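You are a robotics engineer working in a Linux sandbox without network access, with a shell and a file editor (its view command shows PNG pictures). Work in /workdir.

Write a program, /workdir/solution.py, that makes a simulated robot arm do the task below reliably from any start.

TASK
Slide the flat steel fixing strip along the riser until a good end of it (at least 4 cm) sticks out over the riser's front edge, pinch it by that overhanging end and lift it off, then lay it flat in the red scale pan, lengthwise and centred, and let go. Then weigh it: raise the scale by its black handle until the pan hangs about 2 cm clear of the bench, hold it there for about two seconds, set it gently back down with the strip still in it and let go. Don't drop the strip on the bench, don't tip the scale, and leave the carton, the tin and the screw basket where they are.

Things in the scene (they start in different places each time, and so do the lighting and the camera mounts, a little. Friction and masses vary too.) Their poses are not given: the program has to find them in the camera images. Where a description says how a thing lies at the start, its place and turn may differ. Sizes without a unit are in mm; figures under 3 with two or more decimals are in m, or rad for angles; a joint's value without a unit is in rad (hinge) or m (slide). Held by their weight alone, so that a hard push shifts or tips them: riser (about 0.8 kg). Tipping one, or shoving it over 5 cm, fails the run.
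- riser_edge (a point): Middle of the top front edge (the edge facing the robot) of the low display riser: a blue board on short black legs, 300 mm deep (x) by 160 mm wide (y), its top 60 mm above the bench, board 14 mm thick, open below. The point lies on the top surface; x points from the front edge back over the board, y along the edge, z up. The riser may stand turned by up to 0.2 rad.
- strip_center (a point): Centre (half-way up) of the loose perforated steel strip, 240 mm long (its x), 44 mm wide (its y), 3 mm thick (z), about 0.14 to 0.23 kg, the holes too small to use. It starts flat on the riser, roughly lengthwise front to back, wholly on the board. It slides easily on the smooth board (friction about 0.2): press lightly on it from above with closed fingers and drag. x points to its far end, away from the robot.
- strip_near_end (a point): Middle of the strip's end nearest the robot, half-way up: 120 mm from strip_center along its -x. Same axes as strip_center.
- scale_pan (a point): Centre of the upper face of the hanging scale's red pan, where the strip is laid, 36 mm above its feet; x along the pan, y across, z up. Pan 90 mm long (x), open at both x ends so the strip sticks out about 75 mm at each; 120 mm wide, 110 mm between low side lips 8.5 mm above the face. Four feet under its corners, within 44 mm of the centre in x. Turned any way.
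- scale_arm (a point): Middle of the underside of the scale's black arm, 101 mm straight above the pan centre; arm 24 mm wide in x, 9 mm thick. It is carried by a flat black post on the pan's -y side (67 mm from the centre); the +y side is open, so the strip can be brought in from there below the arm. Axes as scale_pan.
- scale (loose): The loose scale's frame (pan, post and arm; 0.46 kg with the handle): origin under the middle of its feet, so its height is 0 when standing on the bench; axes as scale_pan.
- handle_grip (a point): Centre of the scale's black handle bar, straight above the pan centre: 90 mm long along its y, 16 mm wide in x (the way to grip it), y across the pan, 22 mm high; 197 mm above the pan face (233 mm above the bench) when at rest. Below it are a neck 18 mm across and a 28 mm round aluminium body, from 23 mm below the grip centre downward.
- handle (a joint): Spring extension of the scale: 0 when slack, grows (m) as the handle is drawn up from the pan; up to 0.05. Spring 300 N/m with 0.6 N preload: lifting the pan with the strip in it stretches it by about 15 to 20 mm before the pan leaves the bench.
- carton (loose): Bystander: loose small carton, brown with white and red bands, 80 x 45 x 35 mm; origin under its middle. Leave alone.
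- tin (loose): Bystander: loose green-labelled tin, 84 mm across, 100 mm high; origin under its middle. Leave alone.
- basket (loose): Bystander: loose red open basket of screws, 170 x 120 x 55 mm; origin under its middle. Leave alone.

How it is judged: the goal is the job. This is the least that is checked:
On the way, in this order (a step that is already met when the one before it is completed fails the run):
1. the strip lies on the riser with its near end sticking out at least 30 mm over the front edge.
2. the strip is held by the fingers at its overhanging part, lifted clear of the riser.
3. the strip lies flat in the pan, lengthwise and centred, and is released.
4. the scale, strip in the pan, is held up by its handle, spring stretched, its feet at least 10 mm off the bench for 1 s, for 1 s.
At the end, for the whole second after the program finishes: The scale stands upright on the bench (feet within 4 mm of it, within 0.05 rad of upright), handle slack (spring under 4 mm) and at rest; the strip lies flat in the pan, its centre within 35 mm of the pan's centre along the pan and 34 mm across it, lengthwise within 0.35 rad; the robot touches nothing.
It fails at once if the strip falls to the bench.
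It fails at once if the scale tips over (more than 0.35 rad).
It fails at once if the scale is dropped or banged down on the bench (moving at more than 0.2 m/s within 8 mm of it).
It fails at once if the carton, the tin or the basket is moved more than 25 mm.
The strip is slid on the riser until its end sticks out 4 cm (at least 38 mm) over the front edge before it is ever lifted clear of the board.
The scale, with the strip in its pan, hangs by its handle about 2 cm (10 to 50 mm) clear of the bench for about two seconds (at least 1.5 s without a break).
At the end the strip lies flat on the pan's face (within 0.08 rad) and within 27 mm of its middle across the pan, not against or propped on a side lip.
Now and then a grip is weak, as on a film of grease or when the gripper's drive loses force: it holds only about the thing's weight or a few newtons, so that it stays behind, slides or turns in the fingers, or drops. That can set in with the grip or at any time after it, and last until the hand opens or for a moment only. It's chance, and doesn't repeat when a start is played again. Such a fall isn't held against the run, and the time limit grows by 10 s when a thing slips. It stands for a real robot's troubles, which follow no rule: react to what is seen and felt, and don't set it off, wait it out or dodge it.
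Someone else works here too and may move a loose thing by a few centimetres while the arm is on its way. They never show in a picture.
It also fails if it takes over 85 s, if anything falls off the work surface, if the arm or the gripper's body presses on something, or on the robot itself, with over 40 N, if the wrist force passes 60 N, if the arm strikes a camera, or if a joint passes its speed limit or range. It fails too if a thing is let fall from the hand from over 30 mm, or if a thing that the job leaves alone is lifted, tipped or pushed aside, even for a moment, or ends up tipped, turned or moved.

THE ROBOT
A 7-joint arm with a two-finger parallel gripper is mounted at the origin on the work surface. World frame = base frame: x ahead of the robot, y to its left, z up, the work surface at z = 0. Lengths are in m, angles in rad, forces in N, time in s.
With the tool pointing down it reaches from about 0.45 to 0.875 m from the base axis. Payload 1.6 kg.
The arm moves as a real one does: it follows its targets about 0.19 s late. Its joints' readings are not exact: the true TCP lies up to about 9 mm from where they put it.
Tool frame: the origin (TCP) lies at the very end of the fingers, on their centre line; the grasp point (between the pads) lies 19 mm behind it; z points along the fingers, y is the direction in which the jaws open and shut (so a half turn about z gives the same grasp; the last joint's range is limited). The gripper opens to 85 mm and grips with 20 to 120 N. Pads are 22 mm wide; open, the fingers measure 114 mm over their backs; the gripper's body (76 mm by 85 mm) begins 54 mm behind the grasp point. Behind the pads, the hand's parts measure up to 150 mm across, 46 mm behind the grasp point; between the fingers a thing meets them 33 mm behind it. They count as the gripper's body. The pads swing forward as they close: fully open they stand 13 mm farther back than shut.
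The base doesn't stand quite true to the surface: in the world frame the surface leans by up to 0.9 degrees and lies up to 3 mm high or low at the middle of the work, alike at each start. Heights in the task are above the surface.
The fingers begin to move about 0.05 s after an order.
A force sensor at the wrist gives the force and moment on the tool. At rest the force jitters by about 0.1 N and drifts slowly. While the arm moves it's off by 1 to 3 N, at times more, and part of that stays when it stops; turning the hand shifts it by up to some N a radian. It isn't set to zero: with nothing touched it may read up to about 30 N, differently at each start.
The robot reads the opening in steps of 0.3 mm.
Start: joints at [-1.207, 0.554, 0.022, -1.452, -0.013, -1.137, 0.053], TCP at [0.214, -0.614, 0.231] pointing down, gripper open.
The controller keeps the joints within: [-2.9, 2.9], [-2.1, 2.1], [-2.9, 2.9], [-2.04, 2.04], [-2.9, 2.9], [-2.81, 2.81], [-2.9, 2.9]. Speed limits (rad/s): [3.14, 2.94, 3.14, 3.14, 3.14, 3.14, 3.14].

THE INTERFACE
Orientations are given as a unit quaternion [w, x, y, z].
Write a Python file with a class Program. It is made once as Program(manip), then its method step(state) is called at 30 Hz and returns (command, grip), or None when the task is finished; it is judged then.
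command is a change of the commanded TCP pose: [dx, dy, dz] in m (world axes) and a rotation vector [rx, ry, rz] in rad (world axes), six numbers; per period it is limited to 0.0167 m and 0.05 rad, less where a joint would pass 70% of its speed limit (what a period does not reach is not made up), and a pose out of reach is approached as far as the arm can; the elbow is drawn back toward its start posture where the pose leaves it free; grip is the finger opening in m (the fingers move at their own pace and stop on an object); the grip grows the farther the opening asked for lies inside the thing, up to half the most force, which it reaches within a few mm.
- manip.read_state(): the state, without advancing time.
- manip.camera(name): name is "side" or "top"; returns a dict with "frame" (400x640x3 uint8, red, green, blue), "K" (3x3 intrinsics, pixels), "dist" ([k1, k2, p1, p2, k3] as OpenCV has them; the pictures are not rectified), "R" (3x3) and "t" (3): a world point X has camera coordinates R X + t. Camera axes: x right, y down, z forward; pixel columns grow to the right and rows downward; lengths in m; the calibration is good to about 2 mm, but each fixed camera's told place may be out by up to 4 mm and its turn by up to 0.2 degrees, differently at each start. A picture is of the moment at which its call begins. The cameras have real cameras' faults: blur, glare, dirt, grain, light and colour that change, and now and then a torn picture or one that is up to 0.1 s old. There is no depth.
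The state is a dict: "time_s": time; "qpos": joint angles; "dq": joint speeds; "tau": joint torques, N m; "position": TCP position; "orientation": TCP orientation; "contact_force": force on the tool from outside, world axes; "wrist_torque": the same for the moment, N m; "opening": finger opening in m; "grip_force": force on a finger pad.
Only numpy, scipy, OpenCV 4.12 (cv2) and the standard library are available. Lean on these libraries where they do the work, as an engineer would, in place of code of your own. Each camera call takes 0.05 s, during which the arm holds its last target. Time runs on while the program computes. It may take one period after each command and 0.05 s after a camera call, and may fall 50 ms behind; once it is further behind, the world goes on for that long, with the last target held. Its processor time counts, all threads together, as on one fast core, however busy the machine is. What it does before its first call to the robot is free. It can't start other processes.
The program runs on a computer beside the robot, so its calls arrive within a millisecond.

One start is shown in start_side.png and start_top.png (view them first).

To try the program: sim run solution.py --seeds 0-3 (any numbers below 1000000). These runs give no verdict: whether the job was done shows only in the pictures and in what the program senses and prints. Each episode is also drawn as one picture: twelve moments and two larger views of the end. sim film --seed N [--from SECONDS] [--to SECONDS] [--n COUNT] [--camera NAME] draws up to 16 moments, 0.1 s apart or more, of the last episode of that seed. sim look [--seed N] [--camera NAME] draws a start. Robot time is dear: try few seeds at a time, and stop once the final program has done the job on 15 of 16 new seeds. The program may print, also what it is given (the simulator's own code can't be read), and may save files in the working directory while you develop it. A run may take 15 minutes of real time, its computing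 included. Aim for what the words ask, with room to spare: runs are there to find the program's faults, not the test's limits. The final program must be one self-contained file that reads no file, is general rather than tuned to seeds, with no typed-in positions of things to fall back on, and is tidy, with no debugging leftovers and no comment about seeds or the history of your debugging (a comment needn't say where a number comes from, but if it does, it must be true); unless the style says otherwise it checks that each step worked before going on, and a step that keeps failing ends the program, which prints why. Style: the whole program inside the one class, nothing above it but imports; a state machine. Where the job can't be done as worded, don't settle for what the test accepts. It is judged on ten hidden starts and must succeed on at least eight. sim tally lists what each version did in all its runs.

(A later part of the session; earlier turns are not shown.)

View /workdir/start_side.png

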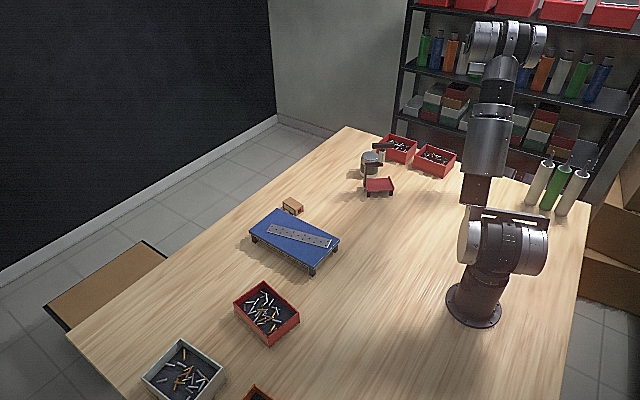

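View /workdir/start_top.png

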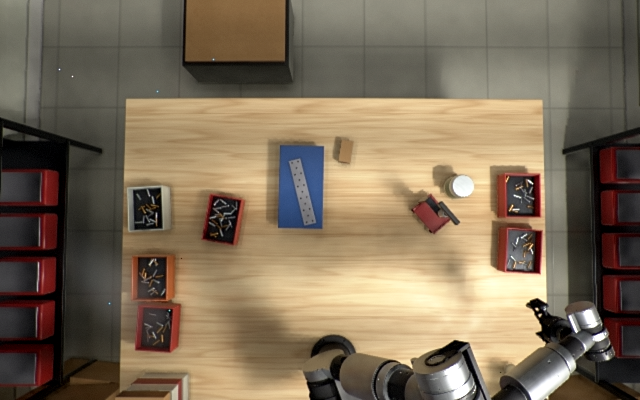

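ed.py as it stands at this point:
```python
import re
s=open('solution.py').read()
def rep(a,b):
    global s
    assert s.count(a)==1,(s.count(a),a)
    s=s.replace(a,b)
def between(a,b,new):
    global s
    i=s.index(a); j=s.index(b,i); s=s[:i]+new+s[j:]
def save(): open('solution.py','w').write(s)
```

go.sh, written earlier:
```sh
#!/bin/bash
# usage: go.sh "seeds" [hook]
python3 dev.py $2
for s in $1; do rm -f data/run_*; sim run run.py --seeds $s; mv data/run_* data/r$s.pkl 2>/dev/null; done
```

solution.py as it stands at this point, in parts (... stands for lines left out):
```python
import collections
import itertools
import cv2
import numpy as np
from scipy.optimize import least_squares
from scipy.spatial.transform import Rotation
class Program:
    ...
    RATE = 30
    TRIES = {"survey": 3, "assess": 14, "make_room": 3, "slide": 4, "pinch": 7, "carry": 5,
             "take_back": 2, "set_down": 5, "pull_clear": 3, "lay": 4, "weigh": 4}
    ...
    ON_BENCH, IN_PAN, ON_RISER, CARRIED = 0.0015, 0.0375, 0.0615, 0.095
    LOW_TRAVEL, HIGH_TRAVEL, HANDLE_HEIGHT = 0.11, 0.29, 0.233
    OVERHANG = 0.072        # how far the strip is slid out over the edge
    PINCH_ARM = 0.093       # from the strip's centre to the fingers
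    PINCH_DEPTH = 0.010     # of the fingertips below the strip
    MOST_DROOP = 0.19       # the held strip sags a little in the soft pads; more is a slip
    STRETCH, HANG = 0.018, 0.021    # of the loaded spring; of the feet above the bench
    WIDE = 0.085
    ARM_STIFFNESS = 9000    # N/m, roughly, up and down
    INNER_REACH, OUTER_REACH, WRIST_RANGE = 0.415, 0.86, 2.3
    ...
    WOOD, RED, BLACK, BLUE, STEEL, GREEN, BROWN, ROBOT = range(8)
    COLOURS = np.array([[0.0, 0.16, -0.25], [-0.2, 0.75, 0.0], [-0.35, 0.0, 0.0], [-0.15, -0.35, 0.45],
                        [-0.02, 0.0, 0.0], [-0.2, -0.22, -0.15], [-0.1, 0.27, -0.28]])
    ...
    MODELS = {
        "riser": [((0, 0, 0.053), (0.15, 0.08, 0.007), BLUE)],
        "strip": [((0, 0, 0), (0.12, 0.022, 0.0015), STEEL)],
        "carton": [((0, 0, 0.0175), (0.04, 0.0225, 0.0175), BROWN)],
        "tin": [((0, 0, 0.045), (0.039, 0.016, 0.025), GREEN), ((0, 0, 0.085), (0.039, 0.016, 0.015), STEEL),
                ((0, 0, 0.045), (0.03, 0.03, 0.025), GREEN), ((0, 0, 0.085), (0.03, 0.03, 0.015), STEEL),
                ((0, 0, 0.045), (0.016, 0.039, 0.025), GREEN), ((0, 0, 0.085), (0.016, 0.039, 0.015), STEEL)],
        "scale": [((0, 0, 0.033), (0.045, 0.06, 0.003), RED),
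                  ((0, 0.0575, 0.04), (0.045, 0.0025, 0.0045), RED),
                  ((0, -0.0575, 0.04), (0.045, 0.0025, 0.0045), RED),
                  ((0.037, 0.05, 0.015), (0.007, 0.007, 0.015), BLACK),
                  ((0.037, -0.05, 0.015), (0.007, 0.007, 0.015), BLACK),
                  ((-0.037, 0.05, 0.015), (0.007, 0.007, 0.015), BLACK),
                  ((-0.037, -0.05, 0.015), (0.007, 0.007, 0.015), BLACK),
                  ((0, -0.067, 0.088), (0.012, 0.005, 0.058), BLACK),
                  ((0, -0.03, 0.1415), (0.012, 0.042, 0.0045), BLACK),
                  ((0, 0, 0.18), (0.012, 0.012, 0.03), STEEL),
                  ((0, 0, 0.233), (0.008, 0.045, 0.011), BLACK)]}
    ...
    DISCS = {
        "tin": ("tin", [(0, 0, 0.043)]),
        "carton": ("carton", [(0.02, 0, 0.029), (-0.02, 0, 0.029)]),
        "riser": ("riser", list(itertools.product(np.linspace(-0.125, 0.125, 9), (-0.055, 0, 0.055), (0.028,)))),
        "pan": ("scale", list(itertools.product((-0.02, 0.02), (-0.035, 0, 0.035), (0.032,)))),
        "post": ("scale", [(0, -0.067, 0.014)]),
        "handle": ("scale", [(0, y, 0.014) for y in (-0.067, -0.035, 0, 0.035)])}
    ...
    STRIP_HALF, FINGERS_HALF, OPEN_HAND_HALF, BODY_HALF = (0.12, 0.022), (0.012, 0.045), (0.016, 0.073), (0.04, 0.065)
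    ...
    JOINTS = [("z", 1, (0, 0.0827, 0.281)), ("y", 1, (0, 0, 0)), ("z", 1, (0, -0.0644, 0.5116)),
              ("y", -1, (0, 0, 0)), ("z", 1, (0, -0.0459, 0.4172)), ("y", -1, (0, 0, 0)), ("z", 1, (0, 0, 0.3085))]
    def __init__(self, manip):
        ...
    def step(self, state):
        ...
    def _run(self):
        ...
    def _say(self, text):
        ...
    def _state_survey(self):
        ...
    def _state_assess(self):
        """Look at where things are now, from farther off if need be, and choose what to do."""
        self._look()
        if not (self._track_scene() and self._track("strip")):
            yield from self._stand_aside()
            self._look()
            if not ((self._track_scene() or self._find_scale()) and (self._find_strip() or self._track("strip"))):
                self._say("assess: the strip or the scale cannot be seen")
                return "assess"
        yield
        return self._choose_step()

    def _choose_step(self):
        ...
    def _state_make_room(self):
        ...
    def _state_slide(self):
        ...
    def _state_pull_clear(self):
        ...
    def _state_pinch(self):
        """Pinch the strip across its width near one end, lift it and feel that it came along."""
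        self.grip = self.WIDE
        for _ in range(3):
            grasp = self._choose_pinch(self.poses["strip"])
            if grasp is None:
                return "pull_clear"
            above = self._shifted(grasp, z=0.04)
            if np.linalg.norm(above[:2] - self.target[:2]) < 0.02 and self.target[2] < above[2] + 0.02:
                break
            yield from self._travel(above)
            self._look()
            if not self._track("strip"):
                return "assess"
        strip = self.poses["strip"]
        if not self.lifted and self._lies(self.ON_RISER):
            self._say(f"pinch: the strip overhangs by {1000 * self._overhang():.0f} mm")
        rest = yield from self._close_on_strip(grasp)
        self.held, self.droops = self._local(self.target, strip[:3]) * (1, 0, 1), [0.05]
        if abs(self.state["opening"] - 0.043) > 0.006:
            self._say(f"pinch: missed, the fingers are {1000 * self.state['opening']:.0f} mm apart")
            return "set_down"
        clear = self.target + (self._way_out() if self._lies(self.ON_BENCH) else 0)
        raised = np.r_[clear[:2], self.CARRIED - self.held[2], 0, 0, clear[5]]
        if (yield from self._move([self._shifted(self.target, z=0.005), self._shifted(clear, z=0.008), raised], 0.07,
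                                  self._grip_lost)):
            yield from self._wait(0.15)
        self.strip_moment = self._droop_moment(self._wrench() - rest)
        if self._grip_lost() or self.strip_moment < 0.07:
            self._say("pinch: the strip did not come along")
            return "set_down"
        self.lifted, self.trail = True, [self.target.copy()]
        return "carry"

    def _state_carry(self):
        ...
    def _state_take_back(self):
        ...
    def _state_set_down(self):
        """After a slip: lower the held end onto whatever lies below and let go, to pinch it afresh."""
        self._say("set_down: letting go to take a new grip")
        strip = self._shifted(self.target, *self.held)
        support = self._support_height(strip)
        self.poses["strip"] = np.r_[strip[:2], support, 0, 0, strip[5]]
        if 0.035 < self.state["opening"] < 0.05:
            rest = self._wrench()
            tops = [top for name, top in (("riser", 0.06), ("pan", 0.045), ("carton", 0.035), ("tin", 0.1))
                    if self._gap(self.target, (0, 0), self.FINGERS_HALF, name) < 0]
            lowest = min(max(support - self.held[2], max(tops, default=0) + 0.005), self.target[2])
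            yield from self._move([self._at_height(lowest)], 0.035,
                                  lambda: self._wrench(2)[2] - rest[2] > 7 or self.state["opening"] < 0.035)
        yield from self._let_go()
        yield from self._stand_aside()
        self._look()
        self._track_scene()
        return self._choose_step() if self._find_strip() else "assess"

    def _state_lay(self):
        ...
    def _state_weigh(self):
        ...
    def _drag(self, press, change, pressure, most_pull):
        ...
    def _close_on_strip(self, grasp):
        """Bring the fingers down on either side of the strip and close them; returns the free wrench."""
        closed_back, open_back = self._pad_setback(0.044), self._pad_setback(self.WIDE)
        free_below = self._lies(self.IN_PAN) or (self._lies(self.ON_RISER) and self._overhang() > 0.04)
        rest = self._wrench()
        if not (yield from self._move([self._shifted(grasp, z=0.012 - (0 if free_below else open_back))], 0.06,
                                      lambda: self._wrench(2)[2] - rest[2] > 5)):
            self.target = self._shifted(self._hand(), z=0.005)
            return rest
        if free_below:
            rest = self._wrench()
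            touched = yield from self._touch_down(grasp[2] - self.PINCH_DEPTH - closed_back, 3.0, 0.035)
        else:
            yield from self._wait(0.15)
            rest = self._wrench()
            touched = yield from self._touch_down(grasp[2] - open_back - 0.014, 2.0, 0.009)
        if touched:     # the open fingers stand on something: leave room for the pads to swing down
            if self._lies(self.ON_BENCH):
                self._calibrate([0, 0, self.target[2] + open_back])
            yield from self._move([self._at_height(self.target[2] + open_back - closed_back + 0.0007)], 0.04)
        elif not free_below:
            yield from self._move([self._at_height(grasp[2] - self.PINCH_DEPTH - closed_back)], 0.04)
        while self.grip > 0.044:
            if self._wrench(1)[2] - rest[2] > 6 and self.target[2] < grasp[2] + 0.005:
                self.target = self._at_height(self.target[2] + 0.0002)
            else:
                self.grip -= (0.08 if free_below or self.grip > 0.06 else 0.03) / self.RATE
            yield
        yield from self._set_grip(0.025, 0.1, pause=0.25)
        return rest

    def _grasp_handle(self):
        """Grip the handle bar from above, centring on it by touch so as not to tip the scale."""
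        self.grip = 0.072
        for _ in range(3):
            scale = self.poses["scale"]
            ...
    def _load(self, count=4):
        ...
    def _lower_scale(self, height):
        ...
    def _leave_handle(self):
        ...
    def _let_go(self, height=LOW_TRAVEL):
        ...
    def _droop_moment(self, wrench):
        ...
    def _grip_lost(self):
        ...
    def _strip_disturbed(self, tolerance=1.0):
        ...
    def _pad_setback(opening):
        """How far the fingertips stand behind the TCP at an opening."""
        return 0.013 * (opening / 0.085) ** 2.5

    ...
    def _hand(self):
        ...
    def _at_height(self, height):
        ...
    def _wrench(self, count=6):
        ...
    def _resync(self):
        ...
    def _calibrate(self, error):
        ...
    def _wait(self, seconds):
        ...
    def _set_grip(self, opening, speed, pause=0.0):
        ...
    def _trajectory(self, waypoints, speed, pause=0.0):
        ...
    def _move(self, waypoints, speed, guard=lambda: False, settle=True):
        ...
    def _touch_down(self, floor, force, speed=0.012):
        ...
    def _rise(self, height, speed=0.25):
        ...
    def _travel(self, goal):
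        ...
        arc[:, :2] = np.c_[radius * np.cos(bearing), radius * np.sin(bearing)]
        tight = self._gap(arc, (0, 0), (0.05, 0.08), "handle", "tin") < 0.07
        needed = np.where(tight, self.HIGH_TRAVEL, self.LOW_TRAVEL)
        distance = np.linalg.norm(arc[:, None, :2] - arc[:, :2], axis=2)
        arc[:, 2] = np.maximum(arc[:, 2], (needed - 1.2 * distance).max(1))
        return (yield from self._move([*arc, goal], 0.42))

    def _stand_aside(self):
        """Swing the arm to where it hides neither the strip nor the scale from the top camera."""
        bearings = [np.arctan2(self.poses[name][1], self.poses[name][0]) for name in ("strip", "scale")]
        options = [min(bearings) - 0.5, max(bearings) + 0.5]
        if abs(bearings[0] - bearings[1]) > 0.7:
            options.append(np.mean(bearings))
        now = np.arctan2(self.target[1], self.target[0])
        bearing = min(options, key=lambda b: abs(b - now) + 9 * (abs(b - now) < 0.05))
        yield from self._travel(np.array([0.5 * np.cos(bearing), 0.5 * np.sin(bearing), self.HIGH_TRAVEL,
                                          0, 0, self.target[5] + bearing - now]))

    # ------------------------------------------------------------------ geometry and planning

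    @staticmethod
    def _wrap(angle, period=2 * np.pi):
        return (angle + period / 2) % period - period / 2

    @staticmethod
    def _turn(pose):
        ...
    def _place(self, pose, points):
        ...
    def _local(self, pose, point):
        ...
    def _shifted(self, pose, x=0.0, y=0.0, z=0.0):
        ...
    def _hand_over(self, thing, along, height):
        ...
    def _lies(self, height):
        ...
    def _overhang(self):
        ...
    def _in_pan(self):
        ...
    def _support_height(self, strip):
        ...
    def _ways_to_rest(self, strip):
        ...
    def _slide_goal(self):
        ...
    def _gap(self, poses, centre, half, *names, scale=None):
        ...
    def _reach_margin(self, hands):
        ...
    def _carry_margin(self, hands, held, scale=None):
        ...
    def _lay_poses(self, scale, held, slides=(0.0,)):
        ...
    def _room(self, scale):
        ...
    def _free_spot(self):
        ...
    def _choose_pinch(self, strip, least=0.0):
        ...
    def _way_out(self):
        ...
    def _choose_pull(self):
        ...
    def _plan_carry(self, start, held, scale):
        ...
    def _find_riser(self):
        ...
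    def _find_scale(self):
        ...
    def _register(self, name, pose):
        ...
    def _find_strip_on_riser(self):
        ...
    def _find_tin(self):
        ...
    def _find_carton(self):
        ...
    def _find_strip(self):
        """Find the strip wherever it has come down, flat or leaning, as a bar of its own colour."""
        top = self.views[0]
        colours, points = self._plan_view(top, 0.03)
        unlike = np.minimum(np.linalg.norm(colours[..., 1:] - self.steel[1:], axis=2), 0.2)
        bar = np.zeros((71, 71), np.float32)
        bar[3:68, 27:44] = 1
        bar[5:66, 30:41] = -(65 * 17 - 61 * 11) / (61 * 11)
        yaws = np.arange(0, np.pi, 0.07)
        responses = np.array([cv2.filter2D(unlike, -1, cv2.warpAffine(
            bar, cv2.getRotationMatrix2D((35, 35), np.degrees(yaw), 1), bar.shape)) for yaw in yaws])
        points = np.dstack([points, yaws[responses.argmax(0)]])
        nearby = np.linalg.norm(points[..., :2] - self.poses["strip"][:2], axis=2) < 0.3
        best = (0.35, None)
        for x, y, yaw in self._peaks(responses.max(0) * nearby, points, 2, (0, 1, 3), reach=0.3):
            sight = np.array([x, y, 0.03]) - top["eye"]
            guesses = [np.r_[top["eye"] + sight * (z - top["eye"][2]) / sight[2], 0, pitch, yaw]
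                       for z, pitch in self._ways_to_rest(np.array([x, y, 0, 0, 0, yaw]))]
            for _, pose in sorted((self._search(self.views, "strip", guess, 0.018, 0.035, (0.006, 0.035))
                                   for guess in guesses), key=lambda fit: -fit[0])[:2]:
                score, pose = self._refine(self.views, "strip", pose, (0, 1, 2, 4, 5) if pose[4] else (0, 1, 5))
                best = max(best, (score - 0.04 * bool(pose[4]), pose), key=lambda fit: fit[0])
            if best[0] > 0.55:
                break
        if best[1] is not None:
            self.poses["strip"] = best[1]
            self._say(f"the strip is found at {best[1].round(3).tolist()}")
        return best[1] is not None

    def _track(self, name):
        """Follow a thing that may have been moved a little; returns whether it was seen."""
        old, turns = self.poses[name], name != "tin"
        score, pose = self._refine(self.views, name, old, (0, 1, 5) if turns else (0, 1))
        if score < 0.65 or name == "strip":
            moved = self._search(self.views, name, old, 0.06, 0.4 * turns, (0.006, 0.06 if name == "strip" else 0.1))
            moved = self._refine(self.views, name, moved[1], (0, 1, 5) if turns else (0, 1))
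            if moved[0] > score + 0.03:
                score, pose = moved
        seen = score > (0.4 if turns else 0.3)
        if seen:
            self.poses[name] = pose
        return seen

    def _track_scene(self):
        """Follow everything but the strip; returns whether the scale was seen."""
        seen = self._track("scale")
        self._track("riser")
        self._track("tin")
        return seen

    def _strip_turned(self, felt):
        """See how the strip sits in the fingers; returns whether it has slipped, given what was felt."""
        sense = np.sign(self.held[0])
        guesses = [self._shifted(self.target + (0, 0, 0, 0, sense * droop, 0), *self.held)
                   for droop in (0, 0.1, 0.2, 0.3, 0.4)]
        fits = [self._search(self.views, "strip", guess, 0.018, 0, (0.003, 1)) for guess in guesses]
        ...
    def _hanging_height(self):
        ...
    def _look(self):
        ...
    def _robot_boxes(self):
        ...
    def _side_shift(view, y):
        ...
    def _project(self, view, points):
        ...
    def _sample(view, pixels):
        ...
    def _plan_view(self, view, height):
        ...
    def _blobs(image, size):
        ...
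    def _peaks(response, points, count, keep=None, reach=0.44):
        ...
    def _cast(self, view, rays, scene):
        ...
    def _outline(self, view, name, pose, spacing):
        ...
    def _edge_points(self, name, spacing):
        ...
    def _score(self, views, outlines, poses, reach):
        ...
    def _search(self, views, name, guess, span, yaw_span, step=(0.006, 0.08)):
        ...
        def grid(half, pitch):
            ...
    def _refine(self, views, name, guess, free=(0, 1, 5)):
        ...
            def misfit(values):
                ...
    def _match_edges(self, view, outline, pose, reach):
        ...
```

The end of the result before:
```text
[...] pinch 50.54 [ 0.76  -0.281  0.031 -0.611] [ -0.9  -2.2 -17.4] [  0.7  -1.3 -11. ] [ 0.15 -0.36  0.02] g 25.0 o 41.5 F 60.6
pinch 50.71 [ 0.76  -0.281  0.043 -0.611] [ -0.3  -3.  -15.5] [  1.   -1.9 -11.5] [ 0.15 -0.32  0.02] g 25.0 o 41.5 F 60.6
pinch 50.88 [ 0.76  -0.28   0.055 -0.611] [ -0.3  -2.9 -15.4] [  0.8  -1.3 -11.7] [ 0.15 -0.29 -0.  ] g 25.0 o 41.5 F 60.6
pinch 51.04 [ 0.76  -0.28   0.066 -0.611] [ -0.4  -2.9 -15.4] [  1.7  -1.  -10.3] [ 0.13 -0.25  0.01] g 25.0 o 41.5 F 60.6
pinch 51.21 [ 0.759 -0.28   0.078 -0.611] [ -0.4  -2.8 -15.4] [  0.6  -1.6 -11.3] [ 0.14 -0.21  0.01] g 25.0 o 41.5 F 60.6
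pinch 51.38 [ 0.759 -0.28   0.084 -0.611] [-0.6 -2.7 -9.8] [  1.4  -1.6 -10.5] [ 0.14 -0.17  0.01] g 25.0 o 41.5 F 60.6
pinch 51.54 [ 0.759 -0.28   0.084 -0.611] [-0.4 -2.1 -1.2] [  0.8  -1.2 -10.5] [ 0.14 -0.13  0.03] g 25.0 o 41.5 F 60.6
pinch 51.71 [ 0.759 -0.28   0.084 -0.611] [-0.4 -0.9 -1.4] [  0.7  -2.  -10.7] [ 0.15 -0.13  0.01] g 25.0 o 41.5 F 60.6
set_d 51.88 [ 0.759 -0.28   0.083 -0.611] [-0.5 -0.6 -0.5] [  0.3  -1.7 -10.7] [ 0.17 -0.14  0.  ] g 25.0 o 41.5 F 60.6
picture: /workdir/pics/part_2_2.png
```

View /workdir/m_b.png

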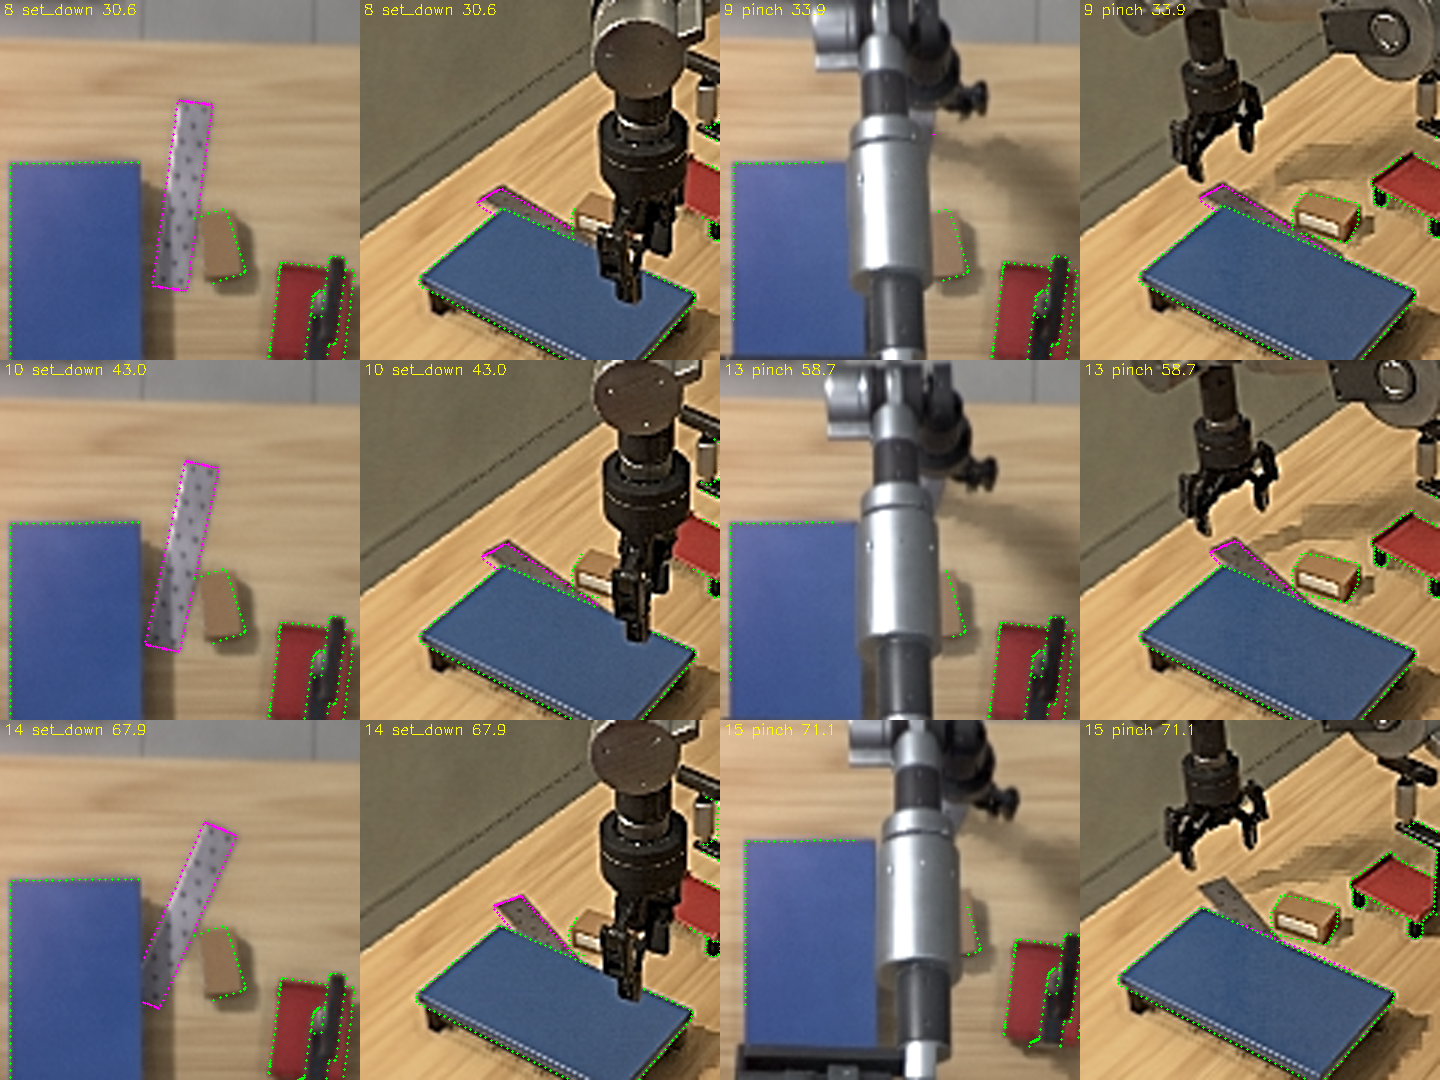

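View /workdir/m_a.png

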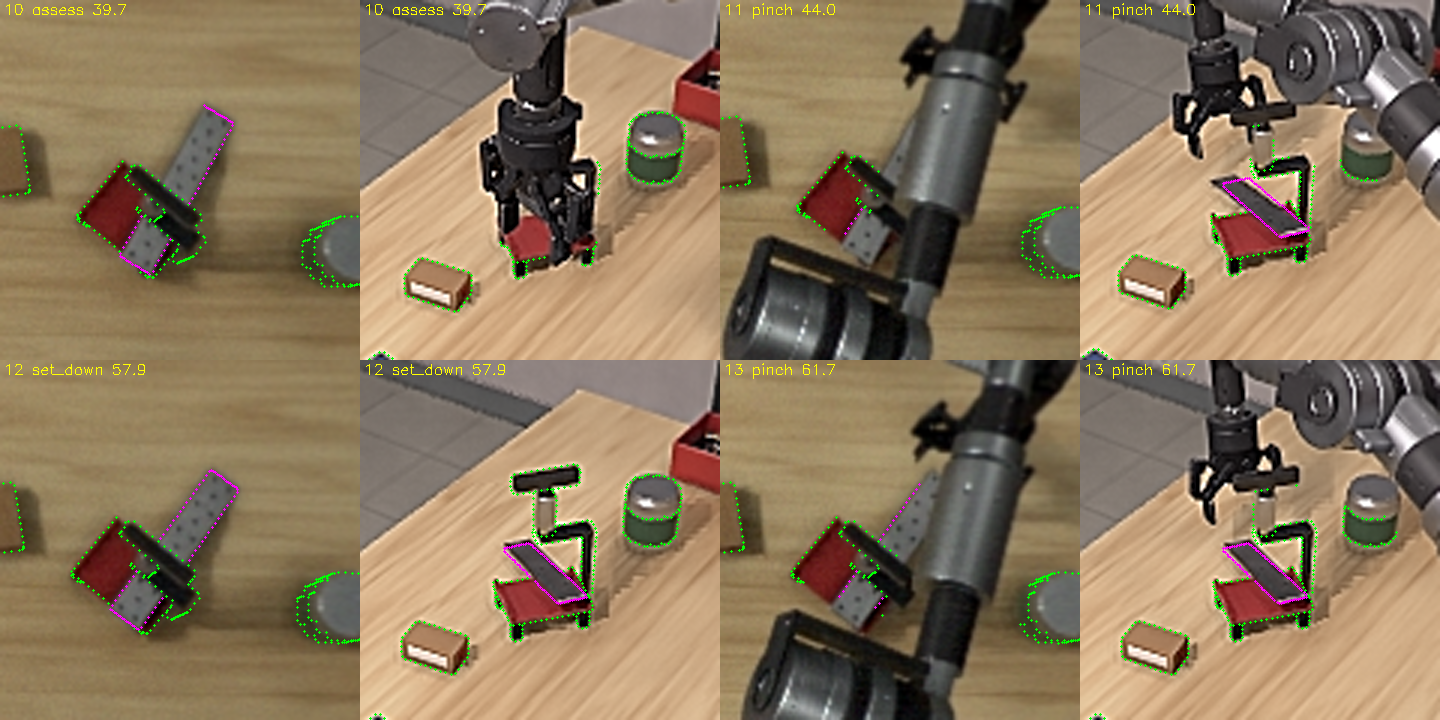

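```bash
cd /workdir; python3 - <<'E'
from ed import *
rep("return 0.013 * (opening / 0.085) ** 2.5","return 0.0135 * (opening / 0.085) ** 2.65")
between("        if touched:     #","        yield from self._set_grip(0.025, 0.1",'''        if touched:
            if self._lies(self.ON_BENCH):
                self._calibrate([0, 0, self.target[2] + open_back])
            # The tips swing down as they close: rise in step, so that they skim the surface.
            surface = self.target[2] + open_back + 0.0005
            for opening in np.arange(self.WIDE, 0.038, -0.035 / self.RATE):
                surface += 0.0001 * (self._wrench(1)[2] - rest[2] > 15)
                self.target = self._at_height(surface - self._pad_setback(max(opening, 0.043)))
                self.grip = min(opening + 0.0045, self.WIDE)     # the arm lags more than the fingers
                yield
        else:
            yield from self._move([self._at_height(grasp[2] - self.PINCH_DEPTH - closed_back)], 0.04,
                                  settle=False)
            while self.grip > 0.044:
                if self._wrench(1)[2] - rest[2] > 6 and self.target[2] < grasp[2]:
                    self.target = self._at_height(self.target[2] + 0.0002)
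                else:
                    self.grip -= 0.08 / self.RATE
                yield
''')
rep("""        else:
            yield from self._move([self._at_height(grasp[2] - self.PINCH_DEPTH - closed_back)], 0.04,
                                  settle=False)
""","""        else:
""")
rep("touched = yield from self._touch_down(grasp[2] - open_back - 0.014, 2.0, 0.009)","touched = yield from self._touch_down(grasp[2] - open_back - 0.011, 2.0, 0.009)")
rep("""        if (yield from self._move([self._shifted(self.target, z=0.005), self._shifted(clear, z=0.008), raised], 0.07,
                                  self._grip_lost)):
""","""        # Tilting the hand shifts the wrist's readings, so a leaning strip is felt for before it is levelled.
        lift = [self._shifted(self.target, z=0.005), self._shifted(clear, z=0.008),
                self._shifted(clear, z=0.03) if clear[4] else raised]
        if (yield from self._move(lift, 0.07, self._grip_lost)):
""")
rep("""        self.lifted, self.trail""","""        if clear[4]:
            yield from self._move([raised], 0.1, self._grip_lost)
        self.lifted, self.trail""")
rep("                best = max(best, (score - 0.04 * bool(pose[4]), pose), key=lambda fit: fit[0])","                if not 0 < abs(pose[4]) < 0.08:     # a strip lies flat or leans on something, nothing between\n                    best = max(best, (score - 0.04 * bool(pose[4]), pose), key=lambda fit: fit[0])")
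rep("""            for _, pose in sorted((self._search(self.views, "strip", guess, 0.018, 0.035, (0.006, 0.035))
                                   for guess in guesses), key=lambda fit: -fit[0])[:2]:
""","""            fits = sorted((self._search(self.views, "strip", guess, 0.018, 0.035, (0.006, 0.035))
                           for guess in guesses), key=lambda fit: -fit[0])
            flat, leaning = ([pose for _, pose in fits if bool(pose[4]) == kind] for kind in (False, True))
            for pose in flat + leaning[:2]:
""")
between("    def _track(self, name):","    def _track_scene",'''    def _track(self, name):
        """Follow a thing that may have been moved a little; returns whether it was seen."""
        old, free = self.poses[name], (0, 1) if name == "tin" else (0, 1, 5)
        if self._hidden(name, old):
            return False
        score, pose = self._refine(self.views, name, old, free)
        if score < 0.65 or name == "strip":
            _, guess = self._search(self.views, name, old, 0.06, 0.4 * (5 in free),
                                    (0.006, 0.06 if name == "strip" else 0.1))
            new_score, moved = self._refine(self.views, name, guess, free)
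            if new_score > score + 0.04 and not self._hidden(name, moved):
                score, pose = new_score, moved
        seen = score > (0.3 if name == "tin" else 0.4)
        if seen:
            self.poses[name] = pose
        return seen

    def _hidden(self, name, pose):
        """Whether too little of a thing would show at a pose to place it by."""
        return sum(len(self._outline(view, name, pose, 0.008)[0]) for view in self.views) < 40

''')
rep("""            if not self._track("strip"):
                return "assess"
        strip = self.poses["strip"]
        if not self.lifted""","""            if not (self._track("strip") or self._hidden("strip", self.poses["strip"])):
                return "assess"
        strip = self.poses["strip"]
        if not self.lifted""")
between("    def _stand_aside","    # ------------------------------------------------------------------ geometry",'''    def _stand_aside(self, *names):
        """Swing the arm round past the named things, to where it hides them from neither camera."""
        now = np.arctan2(self.target[1], self.target[0])
        bearing = min(np.arctan2(self.poses[name][1], self.poses[name][0]) for name in names) - 0.45
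        if abs(bearing - now) < 0.1:
            bearing -= 0.3
        twist = np.clip(self.target[5] - now, -1.8, 1.8)
        yield from self._travel(np.array([0.52 * np.cos(bearing), 0.52 * np.sin(bearing), self.HIGH_TRAVEL,
                                          0, 0, bearing + twist]))

''')
rep("            yield from self._stand_aside()\n            self._look()\n            if not ((","            yield from self._stand_aside(\"strip\", \"scale\")\n            self._look()\n            if not ((")
rep("        yield from self._stand_aside()\n","        yield from self._stand_aside(\"strip\")\n")
save()
E
F="grep -v -e held -e drawn -e 1.run -e printed"
./go.sh "3" h_lean.py | $F; ./go.sh 2 h_weigh.py | $F;  ./go.sh 4 h_drop2.py | $F
```

```text
seed 3: ran (66.94 s, 2.91 s of it while the program computed)
  peaks (forces smoothed over 0.04 s; joint_speed as a share of its limit): {'wrist_N': 14.13, 'joint_speed': 0.43}; upsets: ['scale was moved 25 mm at 3.7 s']
      0.0 s  > survey
      0.8 s  > slide
      6.9 s     calib [ 0.      0.     -0.0024]
     10.7 s  > assess
     10.7 s     track scale True [-0.013  0.022  0.007]
     10.7 s     track strip True [ 0.007  0.002 -0.189]
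     11.4 s  > pinch
     12.2 s  pinch: the strip overhangs by 63 mm
     16.2 s  > carry
    HOOK drop
     19.4 s  carry: the strip has slipped in the fingers
     19.4 s  > set_down
     19.4 s  set_down: letting go to take a new grip
     22.7 s  the strip is found at [0.885, 0.079, 0.002, 0.0, 0.0, 0.848]
     22.7 s  > pinch
     22.7 s  > pull_clear
     28.0 s     calib [ 0.      0.     -0.0016]
     30.6 s  > assess
     30.6 s     track strip True [-0.021  0.021  0.326]
     31.1 s  > pinch
     33.9 s     track strip True [-0.008  0.003 -0.076]
     37.1 s     calib [0.     0.     0.0009]
     40.7 s  > carry
     47.2 s  > lay
     49.5 s  lay: contact +3 mm from where it was expected
     49.5 s     calib [0.     0.     0.0025]
     52.0 s  > assess
     52.4 s  the strip lies +0 mm along, +2 mm across, -0.01 rad in the pan
     52.4 s  > weigh
     58.1 s     calib [0.001  0.0083 0.    ]
     62.1 s  weigh: 6.4 N, feet 21 mm up
     65.2 s  > assess
     65.6 s  the strip lies +2 mm along, +1 mm across, -0.01 rad in the pan
     65.6 s  done: the strip is weighed and lies in the pan
seed 2: ran (74.3 s, 2.77 s of it while the program computed)
  peaks (forces smoothed over 0.04 s; joint_speed as a share of its limit): {'wrist_N': 11.98, 'joint_speed': 0.69}; upsets: ['scale was moved 19 mm at 18.4 s']
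      0.0 s  > survey
      0.6 s  > slide
      6.5 s     calib [ 0.      0.     -0.0008]
     10.5 s  > assess
     10.5 s     track strip True [0.004 0.003 0.028]
     11.0 s  > pinch
     11.0 s  pinch: the strip overhangs by 74 mm
     14.5 s  > carry
     19.0 s     track scale True [ 0.016 -0.01  -0.026]
     21.5 s  > lay
     24.4 s  lay: contact -4 mm from where it was expected
     24.4 s     calib [ 0.      0.     -0.0041]
     26.9 s  > assess
     27.4 s  the strip lies -2 mm along, -3 mm across, -0.00 rad in the pan
     27.4 s  > weigh
     33.1 s     calib [-0.0065  0.0052  0.    ]
    HOOK handle
     36.1 s  weigh: 0.0 N, feet 0 mm up: the handle has slipped
     37.4 s  > assess
     37.4 s     track strip False [0. 0. 0.]
     39.4 s  the strip is found at [0.701, -0.233, 0.031, 0.0, -0.293, 2.612]
     40.3 s  > pinch
     50.7 s  > carry
     54.3 s  > lay
     57.0 s  lay: contact -3 mm from where it was expected
     57.0 s     calib [ 0.      0.     -0.0031]
     59.5 s  > assess
     60.0 s  the strip lies +2 mm along, -1 mm across, +0.03 rad in the pan
     60.0 s  > weigh
     69.1 s  weigh: 6.1 N, feet 22 mm up
     72.5 s  > assess
     73.0 s  the strip lies +1 mm along, -2 mm across, +0.03 rad in the pan
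     73.0 s  done: the strip is weighed and lies in the pan
seed 4: ran (24.24 s, 1.74 s of it while the program computed)
  peaks (forces smoothed over 0.04 s; joint_speed as a share of its limit): {'wrist_N': 10.73, 'joint_speed': 0.27}
      0.0 s  > survey
      0.9 s  > slide
      7.2 s     calib [ 0.      0.     -0.0023]
     11.0 s  > assess
     11.0 s     track strip True [ 0.004 -0.001 -0.232]
     11.6 s  > pinch
     12.4 s  pinch: the strip overhangs by 70 mm
     16.4 s  > carry
    HOOK drop
     19.1 s  carry: the strip has slipped in the fingers
     19.1 s  > set_down
     19.1 s  set_down: letting go to take a new grip
     22.2 s  the strip is found at [0.559, -0.005, 0.001, 0.0, 0.0, 3.034]
     22.2 s  > pinch
     22.2 s  > pull_clear
     22.2 s  stopping: the strip lies where the fingers cannot get at it
```

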